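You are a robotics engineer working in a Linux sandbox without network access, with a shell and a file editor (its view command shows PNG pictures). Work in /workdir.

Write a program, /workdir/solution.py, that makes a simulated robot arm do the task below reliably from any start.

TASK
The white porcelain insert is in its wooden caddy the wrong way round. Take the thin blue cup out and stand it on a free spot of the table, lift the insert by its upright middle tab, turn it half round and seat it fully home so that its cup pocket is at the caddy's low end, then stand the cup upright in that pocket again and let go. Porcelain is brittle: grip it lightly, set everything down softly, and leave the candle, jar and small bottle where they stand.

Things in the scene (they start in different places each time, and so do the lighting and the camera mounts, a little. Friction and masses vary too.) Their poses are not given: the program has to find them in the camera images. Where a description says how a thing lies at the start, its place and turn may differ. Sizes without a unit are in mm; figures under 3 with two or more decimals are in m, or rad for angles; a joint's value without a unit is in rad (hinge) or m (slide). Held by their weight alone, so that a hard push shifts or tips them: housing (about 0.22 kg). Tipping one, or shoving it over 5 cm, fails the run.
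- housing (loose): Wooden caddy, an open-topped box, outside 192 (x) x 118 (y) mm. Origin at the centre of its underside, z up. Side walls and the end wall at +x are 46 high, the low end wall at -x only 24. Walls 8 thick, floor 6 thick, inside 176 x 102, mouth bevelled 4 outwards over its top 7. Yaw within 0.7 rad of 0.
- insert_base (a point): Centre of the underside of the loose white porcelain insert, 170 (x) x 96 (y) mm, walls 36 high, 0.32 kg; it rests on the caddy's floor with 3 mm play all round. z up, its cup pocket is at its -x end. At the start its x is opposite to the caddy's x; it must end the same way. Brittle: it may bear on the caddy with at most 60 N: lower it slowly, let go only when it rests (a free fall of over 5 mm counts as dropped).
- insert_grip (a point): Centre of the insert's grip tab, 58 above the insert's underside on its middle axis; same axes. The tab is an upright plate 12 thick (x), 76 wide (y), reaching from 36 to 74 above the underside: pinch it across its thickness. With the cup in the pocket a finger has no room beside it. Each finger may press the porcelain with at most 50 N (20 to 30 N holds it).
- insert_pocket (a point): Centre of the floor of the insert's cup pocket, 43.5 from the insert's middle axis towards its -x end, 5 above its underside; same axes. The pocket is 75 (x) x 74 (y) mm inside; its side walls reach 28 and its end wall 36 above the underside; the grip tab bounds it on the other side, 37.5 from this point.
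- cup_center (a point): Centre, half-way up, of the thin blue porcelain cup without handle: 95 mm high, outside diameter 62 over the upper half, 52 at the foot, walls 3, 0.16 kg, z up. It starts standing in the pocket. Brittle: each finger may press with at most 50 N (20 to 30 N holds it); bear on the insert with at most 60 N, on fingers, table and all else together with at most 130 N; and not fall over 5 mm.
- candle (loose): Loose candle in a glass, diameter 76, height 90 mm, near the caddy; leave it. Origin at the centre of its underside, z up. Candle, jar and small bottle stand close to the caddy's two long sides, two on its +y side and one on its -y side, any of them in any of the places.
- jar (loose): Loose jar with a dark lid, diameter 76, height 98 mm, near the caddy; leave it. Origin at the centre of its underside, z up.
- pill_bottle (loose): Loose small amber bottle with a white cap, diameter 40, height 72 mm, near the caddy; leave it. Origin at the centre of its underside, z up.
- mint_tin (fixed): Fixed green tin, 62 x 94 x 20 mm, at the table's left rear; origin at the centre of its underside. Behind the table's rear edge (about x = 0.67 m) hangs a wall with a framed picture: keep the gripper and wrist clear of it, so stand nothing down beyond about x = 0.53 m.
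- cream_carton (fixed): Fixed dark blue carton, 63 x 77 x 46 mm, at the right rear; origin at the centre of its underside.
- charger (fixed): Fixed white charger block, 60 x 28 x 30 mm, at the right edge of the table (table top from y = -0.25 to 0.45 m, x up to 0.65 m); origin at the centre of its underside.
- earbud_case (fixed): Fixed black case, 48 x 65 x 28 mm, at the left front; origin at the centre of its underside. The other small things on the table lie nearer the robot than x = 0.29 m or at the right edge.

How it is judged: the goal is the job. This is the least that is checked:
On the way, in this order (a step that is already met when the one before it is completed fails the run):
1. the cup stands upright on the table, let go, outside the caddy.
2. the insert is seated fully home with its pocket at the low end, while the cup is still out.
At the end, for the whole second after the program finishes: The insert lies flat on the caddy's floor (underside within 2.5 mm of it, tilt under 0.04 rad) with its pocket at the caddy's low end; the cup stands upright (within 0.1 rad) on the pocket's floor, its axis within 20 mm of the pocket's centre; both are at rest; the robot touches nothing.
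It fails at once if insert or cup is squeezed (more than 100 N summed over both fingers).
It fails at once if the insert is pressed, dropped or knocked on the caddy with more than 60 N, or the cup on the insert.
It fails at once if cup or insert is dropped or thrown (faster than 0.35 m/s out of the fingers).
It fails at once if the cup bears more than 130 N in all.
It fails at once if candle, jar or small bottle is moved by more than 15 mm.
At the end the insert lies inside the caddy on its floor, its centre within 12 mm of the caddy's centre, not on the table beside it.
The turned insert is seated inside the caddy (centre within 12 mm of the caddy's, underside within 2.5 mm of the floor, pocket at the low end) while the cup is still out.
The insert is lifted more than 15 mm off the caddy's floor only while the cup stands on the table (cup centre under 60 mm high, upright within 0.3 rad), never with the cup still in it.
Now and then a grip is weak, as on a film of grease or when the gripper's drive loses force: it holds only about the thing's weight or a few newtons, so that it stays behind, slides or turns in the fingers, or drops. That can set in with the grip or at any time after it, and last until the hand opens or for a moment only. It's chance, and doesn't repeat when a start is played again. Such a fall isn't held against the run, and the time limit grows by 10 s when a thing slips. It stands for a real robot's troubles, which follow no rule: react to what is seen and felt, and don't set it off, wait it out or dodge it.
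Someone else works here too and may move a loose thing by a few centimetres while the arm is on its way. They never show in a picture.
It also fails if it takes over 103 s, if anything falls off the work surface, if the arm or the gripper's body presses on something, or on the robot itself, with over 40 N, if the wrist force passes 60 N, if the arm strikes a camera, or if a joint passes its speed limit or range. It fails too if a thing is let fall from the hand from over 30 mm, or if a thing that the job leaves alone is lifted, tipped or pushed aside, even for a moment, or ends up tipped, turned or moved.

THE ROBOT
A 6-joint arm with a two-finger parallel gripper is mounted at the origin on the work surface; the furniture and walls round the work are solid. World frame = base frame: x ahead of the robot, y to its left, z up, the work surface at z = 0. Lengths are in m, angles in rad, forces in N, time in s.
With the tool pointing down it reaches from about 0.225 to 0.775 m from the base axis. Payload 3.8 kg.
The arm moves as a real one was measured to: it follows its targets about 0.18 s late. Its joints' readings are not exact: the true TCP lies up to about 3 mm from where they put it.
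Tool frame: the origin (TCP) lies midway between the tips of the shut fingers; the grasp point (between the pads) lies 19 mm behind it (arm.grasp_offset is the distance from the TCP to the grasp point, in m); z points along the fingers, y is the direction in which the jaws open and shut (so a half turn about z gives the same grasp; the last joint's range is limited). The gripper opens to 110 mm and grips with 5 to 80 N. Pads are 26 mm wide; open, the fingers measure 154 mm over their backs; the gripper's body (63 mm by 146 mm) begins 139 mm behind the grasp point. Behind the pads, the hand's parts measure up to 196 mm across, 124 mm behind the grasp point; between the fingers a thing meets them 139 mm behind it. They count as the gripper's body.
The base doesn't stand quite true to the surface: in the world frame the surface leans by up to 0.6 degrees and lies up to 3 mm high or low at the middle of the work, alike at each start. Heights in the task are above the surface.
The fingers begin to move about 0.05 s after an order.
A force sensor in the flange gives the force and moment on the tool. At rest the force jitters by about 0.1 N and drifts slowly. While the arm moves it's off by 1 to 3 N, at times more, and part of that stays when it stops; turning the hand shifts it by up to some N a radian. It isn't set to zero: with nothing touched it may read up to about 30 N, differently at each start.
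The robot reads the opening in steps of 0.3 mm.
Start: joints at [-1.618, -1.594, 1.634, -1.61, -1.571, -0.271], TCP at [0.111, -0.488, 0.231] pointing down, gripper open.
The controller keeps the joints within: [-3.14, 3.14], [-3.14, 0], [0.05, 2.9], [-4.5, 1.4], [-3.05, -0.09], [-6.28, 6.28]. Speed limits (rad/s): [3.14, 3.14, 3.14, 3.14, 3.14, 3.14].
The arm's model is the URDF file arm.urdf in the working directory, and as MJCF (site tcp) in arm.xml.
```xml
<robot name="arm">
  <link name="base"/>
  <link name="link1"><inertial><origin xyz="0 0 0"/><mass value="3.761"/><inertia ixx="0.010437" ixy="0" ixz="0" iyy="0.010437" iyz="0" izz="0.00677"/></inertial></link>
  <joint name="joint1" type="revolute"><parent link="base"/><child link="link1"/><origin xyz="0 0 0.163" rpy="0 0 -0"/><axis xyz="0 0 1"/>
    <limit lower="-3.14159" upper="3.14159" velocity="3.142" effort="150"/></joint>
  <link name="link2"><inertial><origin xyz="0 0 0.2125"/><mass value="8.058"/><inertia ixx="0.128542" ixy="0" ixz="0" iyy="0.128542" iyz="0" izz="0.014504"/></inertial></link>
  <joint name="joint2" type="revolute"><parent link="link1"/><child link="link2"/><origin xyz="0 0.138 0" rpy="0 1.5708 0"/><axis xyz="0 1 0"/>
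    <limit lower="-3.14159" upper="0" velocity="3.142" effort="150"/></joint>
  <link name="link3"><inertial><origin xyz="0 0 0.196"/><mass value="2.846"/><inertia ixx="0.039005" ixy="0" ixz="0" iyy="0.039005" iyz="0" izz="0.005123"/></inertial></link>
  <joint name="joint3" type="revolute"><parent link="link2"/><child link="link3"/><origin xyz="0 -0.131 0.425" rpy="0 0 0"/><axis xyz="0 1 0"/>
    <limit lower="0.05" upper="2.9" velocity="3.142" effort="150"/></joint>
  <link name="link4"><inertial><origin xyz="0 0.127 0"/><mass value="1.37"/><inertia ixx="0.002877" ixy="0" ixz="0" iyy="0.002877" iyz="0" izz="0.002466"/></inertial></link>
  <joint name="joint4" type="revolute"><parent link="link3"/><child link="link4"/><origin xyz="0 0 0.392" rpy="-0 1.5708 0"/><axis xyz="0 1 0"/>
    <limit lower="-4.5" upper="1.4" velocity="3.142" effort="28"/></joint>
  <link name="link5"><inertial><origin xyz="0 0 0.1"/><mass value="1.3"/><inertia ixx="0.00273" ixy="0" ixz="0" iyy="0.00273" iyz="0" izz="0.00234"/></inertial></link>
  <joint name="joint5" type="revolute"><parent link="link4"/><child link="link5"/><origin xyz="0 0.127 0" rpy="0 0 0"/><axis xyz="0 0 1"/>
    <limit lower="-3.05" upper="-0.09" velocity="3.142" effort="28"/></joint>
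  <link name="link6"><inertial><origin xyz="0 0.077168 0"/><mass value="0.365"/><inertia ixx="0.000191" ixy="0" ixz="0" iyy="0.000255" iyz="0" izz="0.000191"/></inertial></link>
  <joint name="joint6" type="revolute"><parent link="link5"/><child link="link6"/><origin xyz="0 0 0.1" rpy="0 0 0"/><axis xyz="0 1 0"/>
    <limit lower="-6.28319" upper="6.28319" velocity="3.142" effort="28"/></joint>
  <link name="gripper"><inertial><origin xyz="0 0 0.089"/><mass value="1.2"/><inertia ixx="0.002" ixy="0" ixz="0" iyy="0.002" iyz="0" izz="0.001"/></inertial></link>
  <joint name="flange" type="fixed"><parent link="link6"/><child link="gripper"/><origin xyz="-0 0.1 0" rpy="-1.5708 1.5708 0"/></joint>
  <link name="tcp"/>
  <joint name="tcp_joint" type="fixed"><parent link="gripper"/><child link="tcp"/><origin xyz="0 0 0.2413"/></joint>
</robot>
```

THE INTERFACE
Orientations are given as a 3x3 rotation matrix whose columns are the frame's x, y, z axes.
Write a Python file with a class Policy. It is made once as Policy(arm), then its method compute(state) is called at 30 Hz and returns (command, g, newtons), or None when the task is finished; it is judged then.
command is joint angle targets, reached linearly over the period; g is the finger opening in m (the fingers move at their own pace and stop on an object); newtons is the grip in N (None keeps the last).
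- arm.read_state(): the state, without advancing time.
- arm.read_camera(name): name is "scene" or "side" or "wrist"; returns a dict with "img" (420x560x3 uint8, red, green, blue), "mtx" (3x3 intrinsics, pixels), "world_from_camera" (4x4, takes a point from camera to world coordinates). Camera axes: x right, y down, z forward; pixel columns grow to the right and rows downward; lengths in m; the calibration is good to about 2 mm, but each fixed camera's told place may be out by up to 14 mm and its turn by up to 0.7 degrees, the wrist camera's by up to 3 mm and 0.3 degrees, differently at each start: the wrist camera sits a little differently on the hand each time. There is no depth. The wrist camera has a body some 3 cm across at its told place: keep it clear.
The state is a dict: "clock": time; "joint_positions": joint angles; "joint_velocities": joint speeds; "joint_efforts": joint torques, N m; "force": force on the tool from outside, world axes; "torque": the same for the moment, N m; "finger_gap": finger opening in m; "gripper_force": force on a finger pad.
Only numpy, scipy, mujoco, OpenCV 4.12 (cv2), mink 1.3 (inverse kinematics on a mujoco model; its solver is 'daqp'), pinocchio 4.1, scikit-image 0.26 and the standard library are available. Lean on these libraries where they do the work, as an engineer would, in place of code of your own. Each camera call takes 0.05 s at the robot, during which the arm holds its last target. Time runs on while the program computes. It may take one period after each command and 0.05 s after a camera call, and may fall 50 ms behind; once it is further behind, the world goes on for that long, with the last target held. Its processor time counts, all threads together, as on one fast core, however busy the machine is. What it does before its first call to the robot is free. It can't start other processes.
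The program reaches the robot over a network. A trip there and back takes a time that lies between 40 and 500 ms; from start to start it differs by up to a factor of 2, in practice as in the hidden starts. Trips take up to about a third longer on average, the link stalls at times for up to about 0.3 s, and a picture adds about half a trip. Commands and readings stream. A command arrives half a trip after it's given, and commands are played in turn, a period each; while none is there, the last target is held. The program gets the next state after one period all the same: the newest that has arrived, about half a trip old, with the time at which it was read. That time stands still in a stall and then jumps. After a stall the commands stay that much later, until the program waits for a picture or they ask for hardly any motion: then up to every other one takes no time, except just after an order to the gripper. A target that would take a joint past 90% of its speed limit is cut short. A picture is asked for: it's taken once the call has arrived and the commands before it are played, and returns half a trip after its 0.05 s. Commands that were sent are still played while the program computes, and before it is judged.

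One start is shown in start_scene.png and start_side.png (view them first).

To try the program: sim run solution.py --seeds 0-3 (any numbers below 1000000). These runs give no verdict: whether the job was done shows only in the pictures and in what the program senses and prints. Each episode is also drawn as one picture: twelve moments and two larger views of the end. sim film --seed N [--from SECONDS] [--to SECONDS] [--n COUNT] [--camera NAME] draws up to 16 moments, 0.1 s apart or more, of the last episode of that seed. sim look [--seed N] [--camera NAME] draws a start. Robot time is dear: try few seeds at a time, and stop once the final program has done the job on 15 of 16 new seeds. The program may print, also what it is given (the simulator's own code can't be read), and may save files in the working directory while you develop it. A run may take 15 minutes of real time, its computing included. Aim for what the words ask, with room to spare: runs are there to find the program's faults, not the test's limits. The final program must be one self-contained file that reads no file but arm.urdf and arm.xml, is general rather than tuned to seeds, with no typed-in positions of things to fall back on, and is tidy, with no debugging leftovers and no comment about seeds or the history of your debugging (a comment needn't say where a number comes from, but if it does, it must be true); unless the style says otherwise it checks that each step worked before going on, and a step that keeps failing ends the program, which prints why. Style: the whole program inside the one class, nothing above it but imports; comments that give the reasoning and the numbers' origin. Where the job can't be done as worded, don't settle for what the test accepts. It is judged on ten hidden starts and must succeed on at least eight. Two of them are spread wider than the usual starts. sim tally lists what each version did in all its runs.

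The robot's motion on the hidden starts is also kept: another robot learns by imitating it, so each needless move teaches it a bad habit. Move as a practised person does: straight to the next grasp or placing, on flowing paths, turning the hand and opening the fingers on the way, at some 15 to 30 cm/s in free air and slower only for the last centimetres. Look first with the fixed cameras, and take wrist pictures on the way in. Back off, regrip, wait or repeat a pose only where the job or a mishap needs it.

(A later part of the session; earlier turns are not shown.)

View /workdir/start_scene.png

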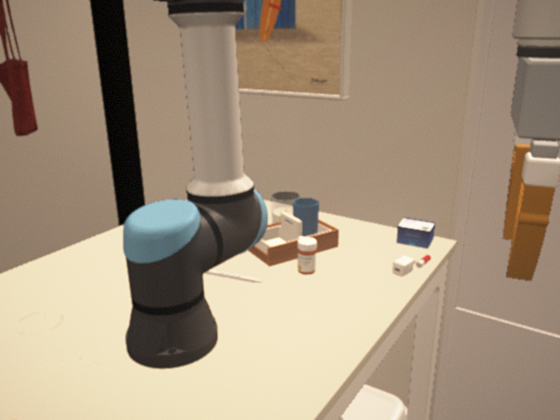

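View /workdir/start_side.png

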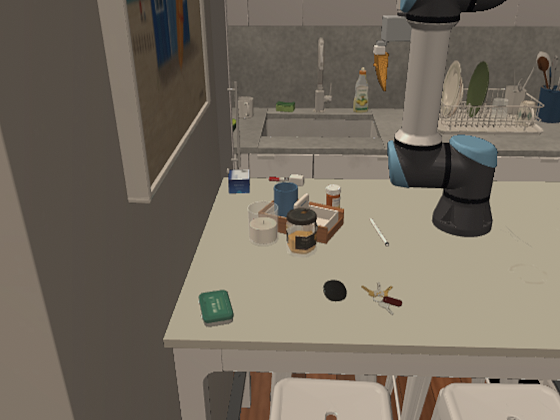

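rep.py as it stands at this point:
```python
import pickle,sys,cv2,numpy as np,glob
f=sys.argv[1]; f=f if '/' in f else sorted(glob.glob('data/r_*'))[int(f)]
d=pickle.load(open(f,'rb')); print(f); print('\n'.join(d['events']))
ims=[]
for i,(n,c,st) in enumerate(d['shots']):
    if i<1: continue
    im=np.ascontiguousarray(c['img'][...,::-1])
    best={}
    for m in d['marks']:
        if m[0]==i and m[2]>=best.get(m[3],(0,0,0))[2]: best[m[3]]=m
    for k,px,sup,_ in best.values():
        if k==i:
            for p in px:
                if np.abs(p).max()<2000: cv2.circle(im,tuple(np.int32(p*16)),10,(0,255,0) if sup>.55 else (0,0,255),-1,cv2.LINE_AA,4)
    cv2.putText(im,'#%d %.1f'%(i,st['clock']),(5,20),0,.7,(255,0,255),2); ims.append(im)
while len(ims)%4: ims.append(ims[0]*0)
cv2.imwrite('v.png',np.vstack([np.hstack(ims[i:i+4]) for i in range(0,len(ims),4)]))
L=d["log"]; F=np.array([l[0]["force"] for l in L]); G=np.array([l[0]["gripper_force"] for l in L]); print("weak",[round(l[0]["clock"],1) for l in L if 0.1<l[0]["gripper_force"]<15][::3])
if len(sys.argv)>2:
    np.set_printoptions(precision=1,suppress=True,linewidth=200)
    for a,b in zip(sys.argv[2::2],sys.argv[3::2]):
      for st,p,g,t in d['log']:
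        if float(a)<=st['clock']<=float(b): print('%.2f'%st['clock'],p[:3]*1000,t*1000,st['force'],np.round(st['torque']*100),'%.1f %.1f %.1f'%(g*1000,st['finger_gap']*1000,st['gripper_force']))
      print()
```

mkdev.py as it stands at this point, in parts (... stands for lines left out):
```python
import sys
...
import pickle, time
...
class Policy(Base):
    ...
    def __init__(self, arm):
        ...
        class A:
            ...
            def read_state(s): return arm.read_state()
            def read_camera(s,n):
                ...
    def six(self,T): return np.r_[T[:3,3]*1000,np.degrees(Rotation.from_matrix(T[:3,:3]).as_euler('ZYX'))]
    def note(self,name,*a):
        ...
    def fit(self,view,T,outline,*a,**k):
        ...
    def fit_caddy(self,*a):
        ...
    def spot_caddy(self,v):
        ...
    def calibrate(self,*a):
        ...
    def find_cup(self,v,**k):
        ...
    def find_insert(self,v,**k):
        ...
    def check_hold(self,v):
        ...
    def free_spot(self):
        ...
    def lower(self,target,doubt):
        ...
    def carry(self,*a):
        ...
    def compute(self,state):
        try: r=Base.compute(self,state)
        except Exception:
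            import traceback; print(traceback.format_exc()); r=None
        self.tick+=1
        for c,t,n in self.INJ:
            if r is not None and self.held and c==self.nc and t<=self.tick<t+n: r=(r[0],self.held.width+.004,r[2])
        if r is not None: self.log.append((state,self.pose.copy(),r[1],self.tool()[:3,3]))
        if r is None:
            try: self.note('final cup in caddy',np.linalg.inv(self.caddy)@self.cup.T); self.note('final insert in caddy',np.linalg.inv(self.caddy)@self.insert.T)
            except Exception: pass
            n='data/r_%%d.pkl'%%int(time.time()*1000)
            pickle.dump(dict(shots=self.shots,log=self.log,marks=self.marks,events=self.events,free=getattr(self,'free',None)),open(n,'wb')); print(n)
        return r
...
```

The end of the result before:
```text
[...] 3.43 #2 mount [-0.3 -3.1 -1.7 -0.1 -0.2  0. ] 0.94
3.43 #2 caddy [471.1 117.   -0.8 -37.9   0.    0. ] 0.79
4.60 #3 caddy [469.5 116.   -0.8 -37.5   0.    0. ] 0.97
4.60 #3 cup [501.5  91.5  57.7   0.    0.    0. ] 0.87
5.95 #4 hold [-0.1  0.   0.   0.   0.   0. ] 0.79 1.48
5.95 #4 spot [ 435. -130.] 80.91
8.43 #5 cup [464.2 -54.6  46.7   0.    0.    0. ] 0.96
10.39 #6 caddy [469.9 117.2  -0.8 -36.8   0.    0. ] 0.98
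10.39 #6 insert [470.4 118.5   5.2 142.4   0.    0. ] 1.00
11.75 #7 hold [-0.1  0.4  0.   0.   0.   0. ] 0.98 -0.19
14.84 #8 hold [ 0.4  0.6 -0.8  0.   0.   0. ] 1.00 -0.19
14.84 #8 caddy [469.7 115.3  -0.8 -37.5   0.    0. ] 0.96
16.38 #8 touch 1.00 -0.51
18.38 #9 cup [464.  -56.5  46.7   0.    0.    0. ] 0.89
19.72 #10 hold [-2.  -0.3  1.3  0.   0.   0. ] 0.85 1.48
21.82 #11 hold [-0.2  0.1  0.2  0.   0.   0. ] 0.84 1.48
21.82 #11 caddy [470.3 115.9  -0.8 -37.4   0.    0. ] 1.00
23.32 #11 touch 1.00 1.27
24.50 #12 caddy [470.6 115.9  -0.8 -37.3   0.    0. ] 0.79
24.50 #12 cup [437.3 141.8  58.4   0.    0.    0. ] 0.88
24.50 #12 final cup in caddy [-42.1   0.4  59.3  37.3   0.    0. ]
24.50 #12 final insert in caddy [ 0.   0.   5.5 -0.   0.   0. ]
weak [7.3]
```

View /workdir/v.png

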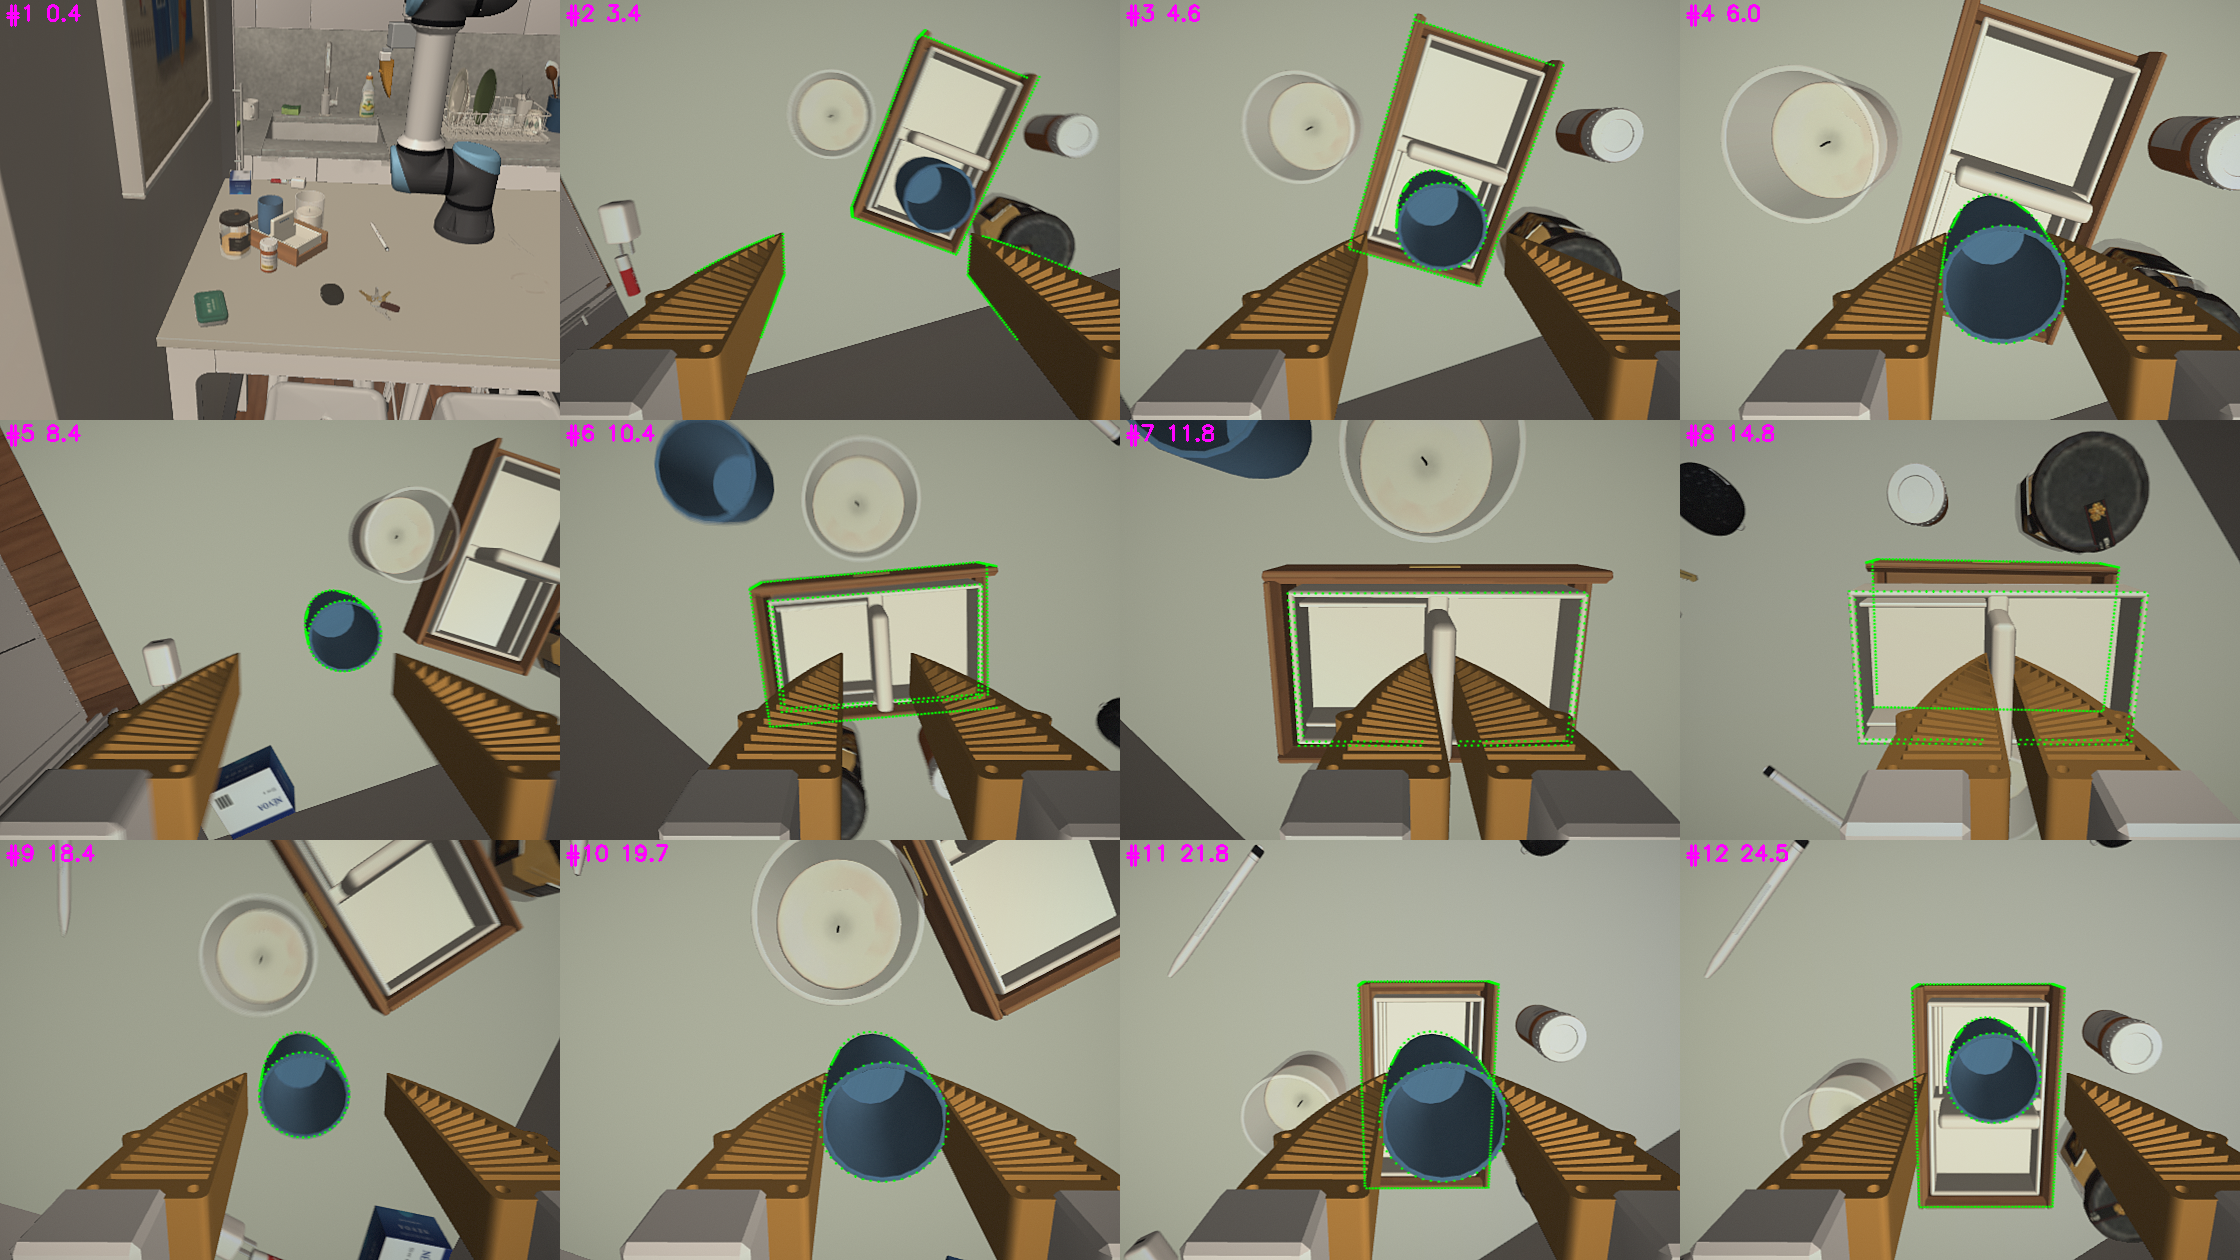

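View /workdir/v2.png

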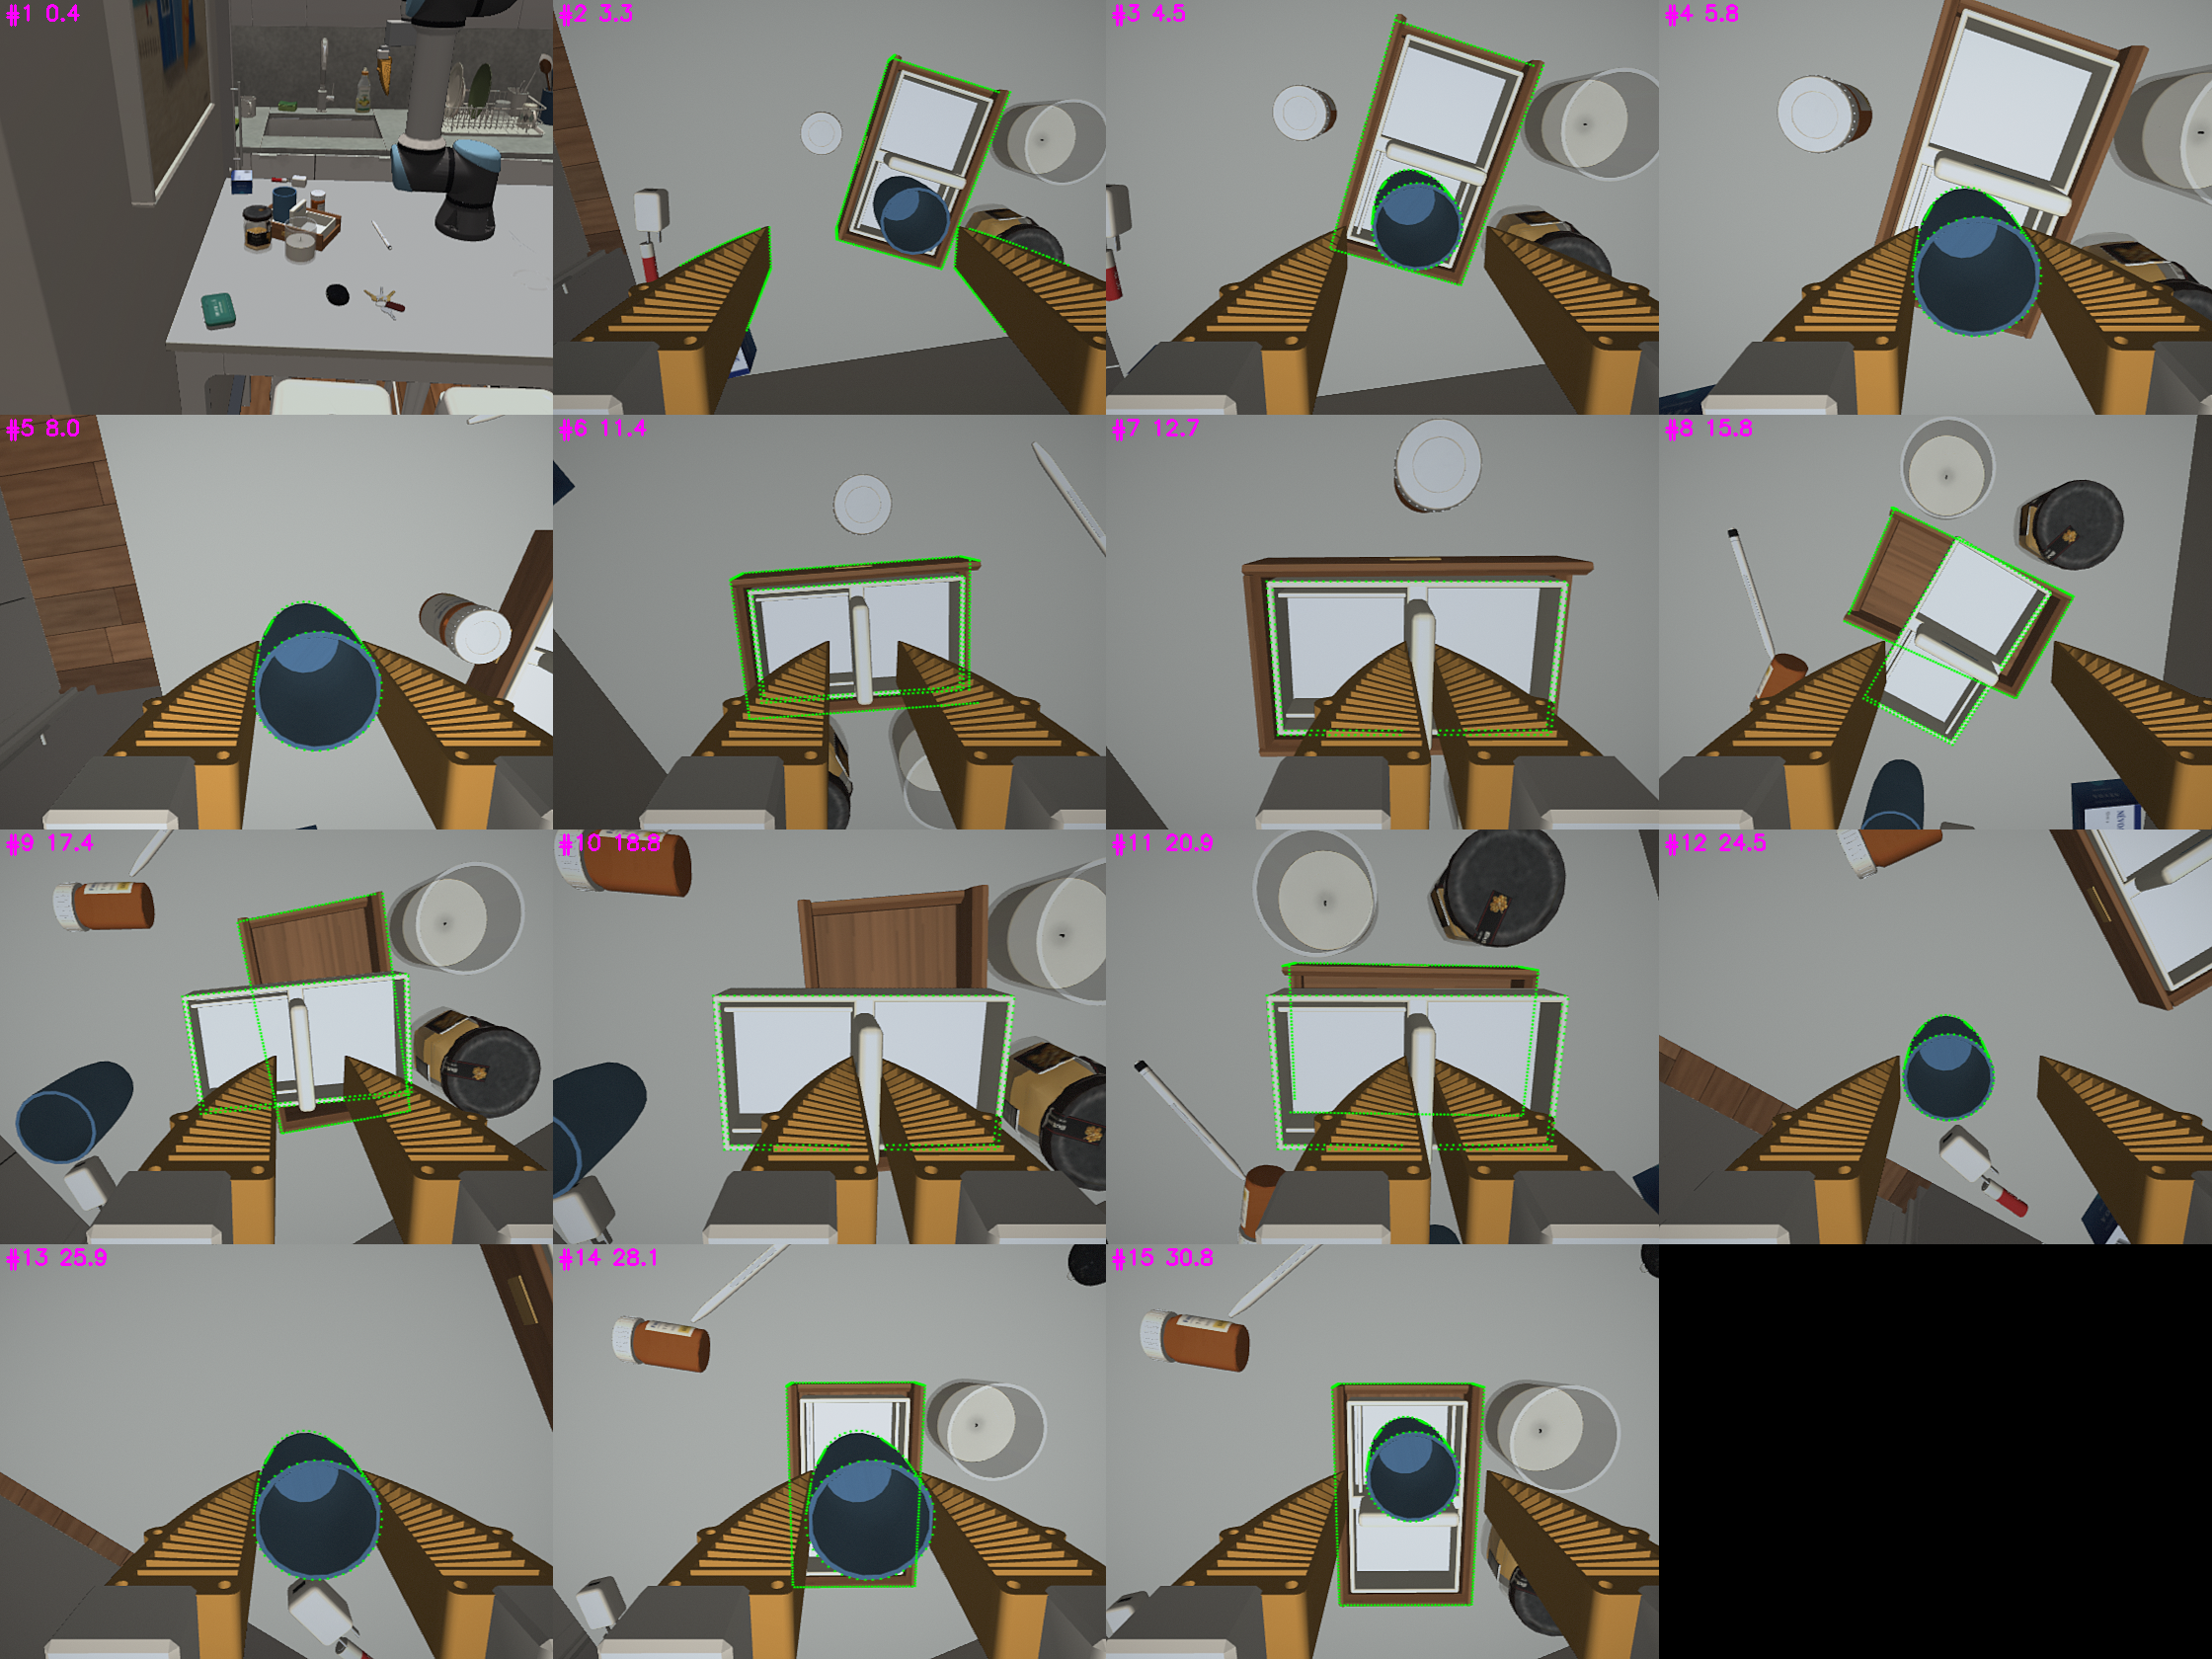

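```bash
cd /workdir; mv data/r_* old/; sed -i 's/t<=self.tick<t+n: r=(r\[0\],self.held.width+.004,r\[2\])/t<=self.tick<t+abs(n): r=(r[0],self.held.width+.004,r[2]) if n>0 else (r[0],r[1],8)/' mkdev.py; python mkdev.py injA.py "[(0,24,6),(2,2,-20)]"; python mkdev.py injB.py "[(1,5,-20),(2,36,6)]"; sim run injA.py --seeds 13;  sim run injB.py --seeds 14; python rep.py 1; cp v.png v2.png; python rep.py 0
```

View /workdir/v.png

View /workdir/v2.png

```text
seed 13: ran (33.62 s, 0.95 s of it while the program computed)
  peaks (forces smoothed over 0.04 s; joint_speed as a share of its limit): {'wrist_N': 11.27, 'joint_speed': 0.63}
  printed:
    7.5 s: the cup slipped out of the fingers
    10.4 s: the cup is not where it was
    24.4 s: weak grip on the cup, gripping again
    data/r_1799215322299.pkl
seed 13 drawn, picture: /workdir/pics/film_19_13.png
1 run
seed 14: ran (38.09 s, 1.11 s of it while the program computed)
  peaks (forces smoothed over 0.04 s; joint_speed as a share of its limit): {'wrist_N': 21.51, 'joint_speed': 0.65}
  printed:
    12.9 s: weak grip on the insert, gripping again
    15.9 s: weak grip on the insert, gripping again
    16.2 s: the insert slipped out of the fingers
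    20.8 s: the insert slipped out of the fingers
    data/r_1799215372512.pkl
seed 14 drawn, picture: /workdir/pics/film_20_14.png
1 run
data/r_1799215372512.pkl
0.00 #1 side [440.  130.    0.   34.4   0.    0. ]
3.23 #2 mount [-0.8 -2.2 -0.5  0.1  0.   0. ] 0.98
3.23 #2 caddy [424.6 127.2   0.8  29.2   0.    0. ] 0.92
4.39 #3 caddy [425.  128.1   0.8  29.2   0.    0. ] 0.88
4.39 #3 cup [464.8 150.2  59.3   0.    0.    0. ] 0.79
5.72 #4 hold [-0.5 -0.1  0.   0.   0.   0. ] 0.75 0.53
5.72 #4 spot [360. -60.] 80.91
7.94 #5 hold [ 0.1  0.1 -0.1  0.   0.   0. ] 0.78 0.53
9.11 #5 touch 1.00 1.70
11.30 #6 caddy [425.5 127.9   0.8  29.2   0.    0. ] 0.98
11.30 #6 insert [ 425.5  128.4    6.8 -150.6    0.     0. ] 0.99
12.62 #7 hold [ 0.4 -0.1  0.   0.   0.   0. ] 1.00 -0.99
13.22 #8 hold [-0.1 -0.  -0.3  0.   0.   0. ] 1.00 -0.99
14.48 #8 touch 1.00 -0.28
15.31 #9 hold [ 0.   0.1 -0.  -0.   0.  -0. ] 1.00 -0.99
17.04 #11 caddy [425.7 127.6   0.8  29.1   0.    0. ] 0.96
17.04 #11 insert [ 425.5  127.2    6.8 -150.6    0.     0. ] 0.98
17.87 #12 caddy [425.6 127.8   0.8  29.1   0.    0. ] 0.98
17.87 #12 insert [ 425.2  127.8    6.8 -150.6    0.     0. ] 1.00
19.19 #13 hold [ 0.4 -0.4  0.   0.   0.   0. ] 1.00 -0.99
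21.65 #14 caddy [425.1 127.8   0.8  29.2   0.    0. ] 0.67
21.65 #14 insert [434.5 114.   45.3 160.6   0.2   1.5] 0.99
23.24 #15 caddy [425.2 127.4   0.8  29.1   0.    0. ] 0.60
23.24 #15 insert [434.2 114.7  44.8 160.7  -1.3   0.8] 0.98
24.55 #16 hold [-0.8 -0.8  1.1  0.   0.   0. ] 0.95 -0.99
26.98 #17 hold [0.4 0.2 0.2 0.  0.  0. ] 0.99 -0.99
26.98 #17 caddy [425.5 128.2   0.8  29.2   0.    0. ] 0.97
28.59 #17 touch 1.00 -0.71
30.63 #18 cup [360.6 -60.1  49.9   0.    0.    0. ] 0.84
31.92 #19 hold [ 0.1  0.1 -0.5  0.   0.   0. ] 0.78 0.53
33.83 #20 hold [-0.1  0.   0.3  0.   0.   0. ] 0.81 0.53
33.83 #20 caddy [425.2 127.9   0.8  29.1   0.    0. ] 1.00
35.40 #20 touch 1.00 1.17
36.67 #21 caddy [425.2 128.    0.8  29.2   0.    0. ] 1.00
36.67 #21 cup [388.2 106.5  59.7   0.    0.    0. ] 0.75
36.67 #21 final cup in caddy [-42.8  -0.7  59.  -29.2   0.    0. ]
36.67 #21 final insert in caddy [ 0.  -0.   5.3 -0.   0.   0. ]
weak [9.3, 12.9, 13.0, 13.3, 13.4, 13.5, 13.6]
data/r_1799215322299.pkl
0.00 #1 side [510.  160.    0.  -22.9   0.    0. ]
3.56 #2 mount [-1.2 -1.5  0.8 -0.  -0.1 -0.1] 0.93
3.56 #2 caddy [518.8 173.5  -0.6 -18.7   0.    0. ] 0.98
4.78 #3 caddy [519.  173.5  -0.6 -18.8   0.    0. ] 0.97
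4.78 #3 cup [556.4 156.9  57.9   0.    0.    0. ] 0.85
6.14 #4 hold [-0.5  0.1  0.   0.   0.   0. ] 0.78 1.03
6.14 #4 spot [350.  85.] 80.98
8.56 #5 caddy [519.2 174.1  -0.6 -18.7   0.    0. ] 0.99
8.56 #5 cup [ 587.6 -146.1   70.5  112.5   35.9  -10.1] 0.81
10.38 #6 cup [ 587.6 -146.1   70.5  -50.6  -37.1    0. ] 0.25
11.37 #7 cup [ 585.2 -103.3   46.9    0.     0.     0. ] 0.91
14.05 #8 caddy [519.4 173.8  -0.6 -18.7   0.    0. ] 0.98
14.05 #8 insert [519.4 177.1   5.4 161.2   0.    0. ] 1.00
15.41 #9 hold [ 0.  -0.2  0.   0.   0.   0. ] 0.99 -0.46
18.60 #10 hold [ 0.2 -0.1 -0.6  0.   0.   0. ] 0.99 -0.46
18.60 #10 caddy [519.9 173.8  -0.6 -18.7   0.    0. ] 0.97
20.10 #10 touch 1.00 -0.30
22.70 #11 cup [ 585.2 -103.6   46.9    0.     0.     0. ] 0.90
24.20 #12 hold [-1.1 -0.   1.4  0.   0.   0. ] 0.78 1.03
24.80 #13 hold [ 0.1  0.1 -0.2  0.   0.   0. ] 0.80 1.03
25.89 #13 touch 1.00 -0.12
26.79 #14 hold [-0.   0.   0.1  0.   0.  -0. ] 0.79 1.03
29.45 #15 hold [-0.   0.1  0.   0.   0.  -0. ] 0.79 1.03
29.45 #15 caddy [519.8 174.2  -0.6 -18.7   0.    0. ] 1.00
31.02 #15 touch 1.00 0.76
32.18 #16 caddy [519.8 174.3  -0.6 -18.7   0.    0. ] 1.00
32.18 #16 cup [479.4 188.   58.3   0.    0.    0. ] 0.87
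32.18 #16 final cup in caddy [-42.6   0.1  59.   18.7   0.    0. ]
32.18 #16 final insert in caddy [ 0.  -0.   5.7  0.   0.   0. ]
weak [24.4, 24.5, 24.8, 24.9, 25.0, 25.1, 25.2]
```

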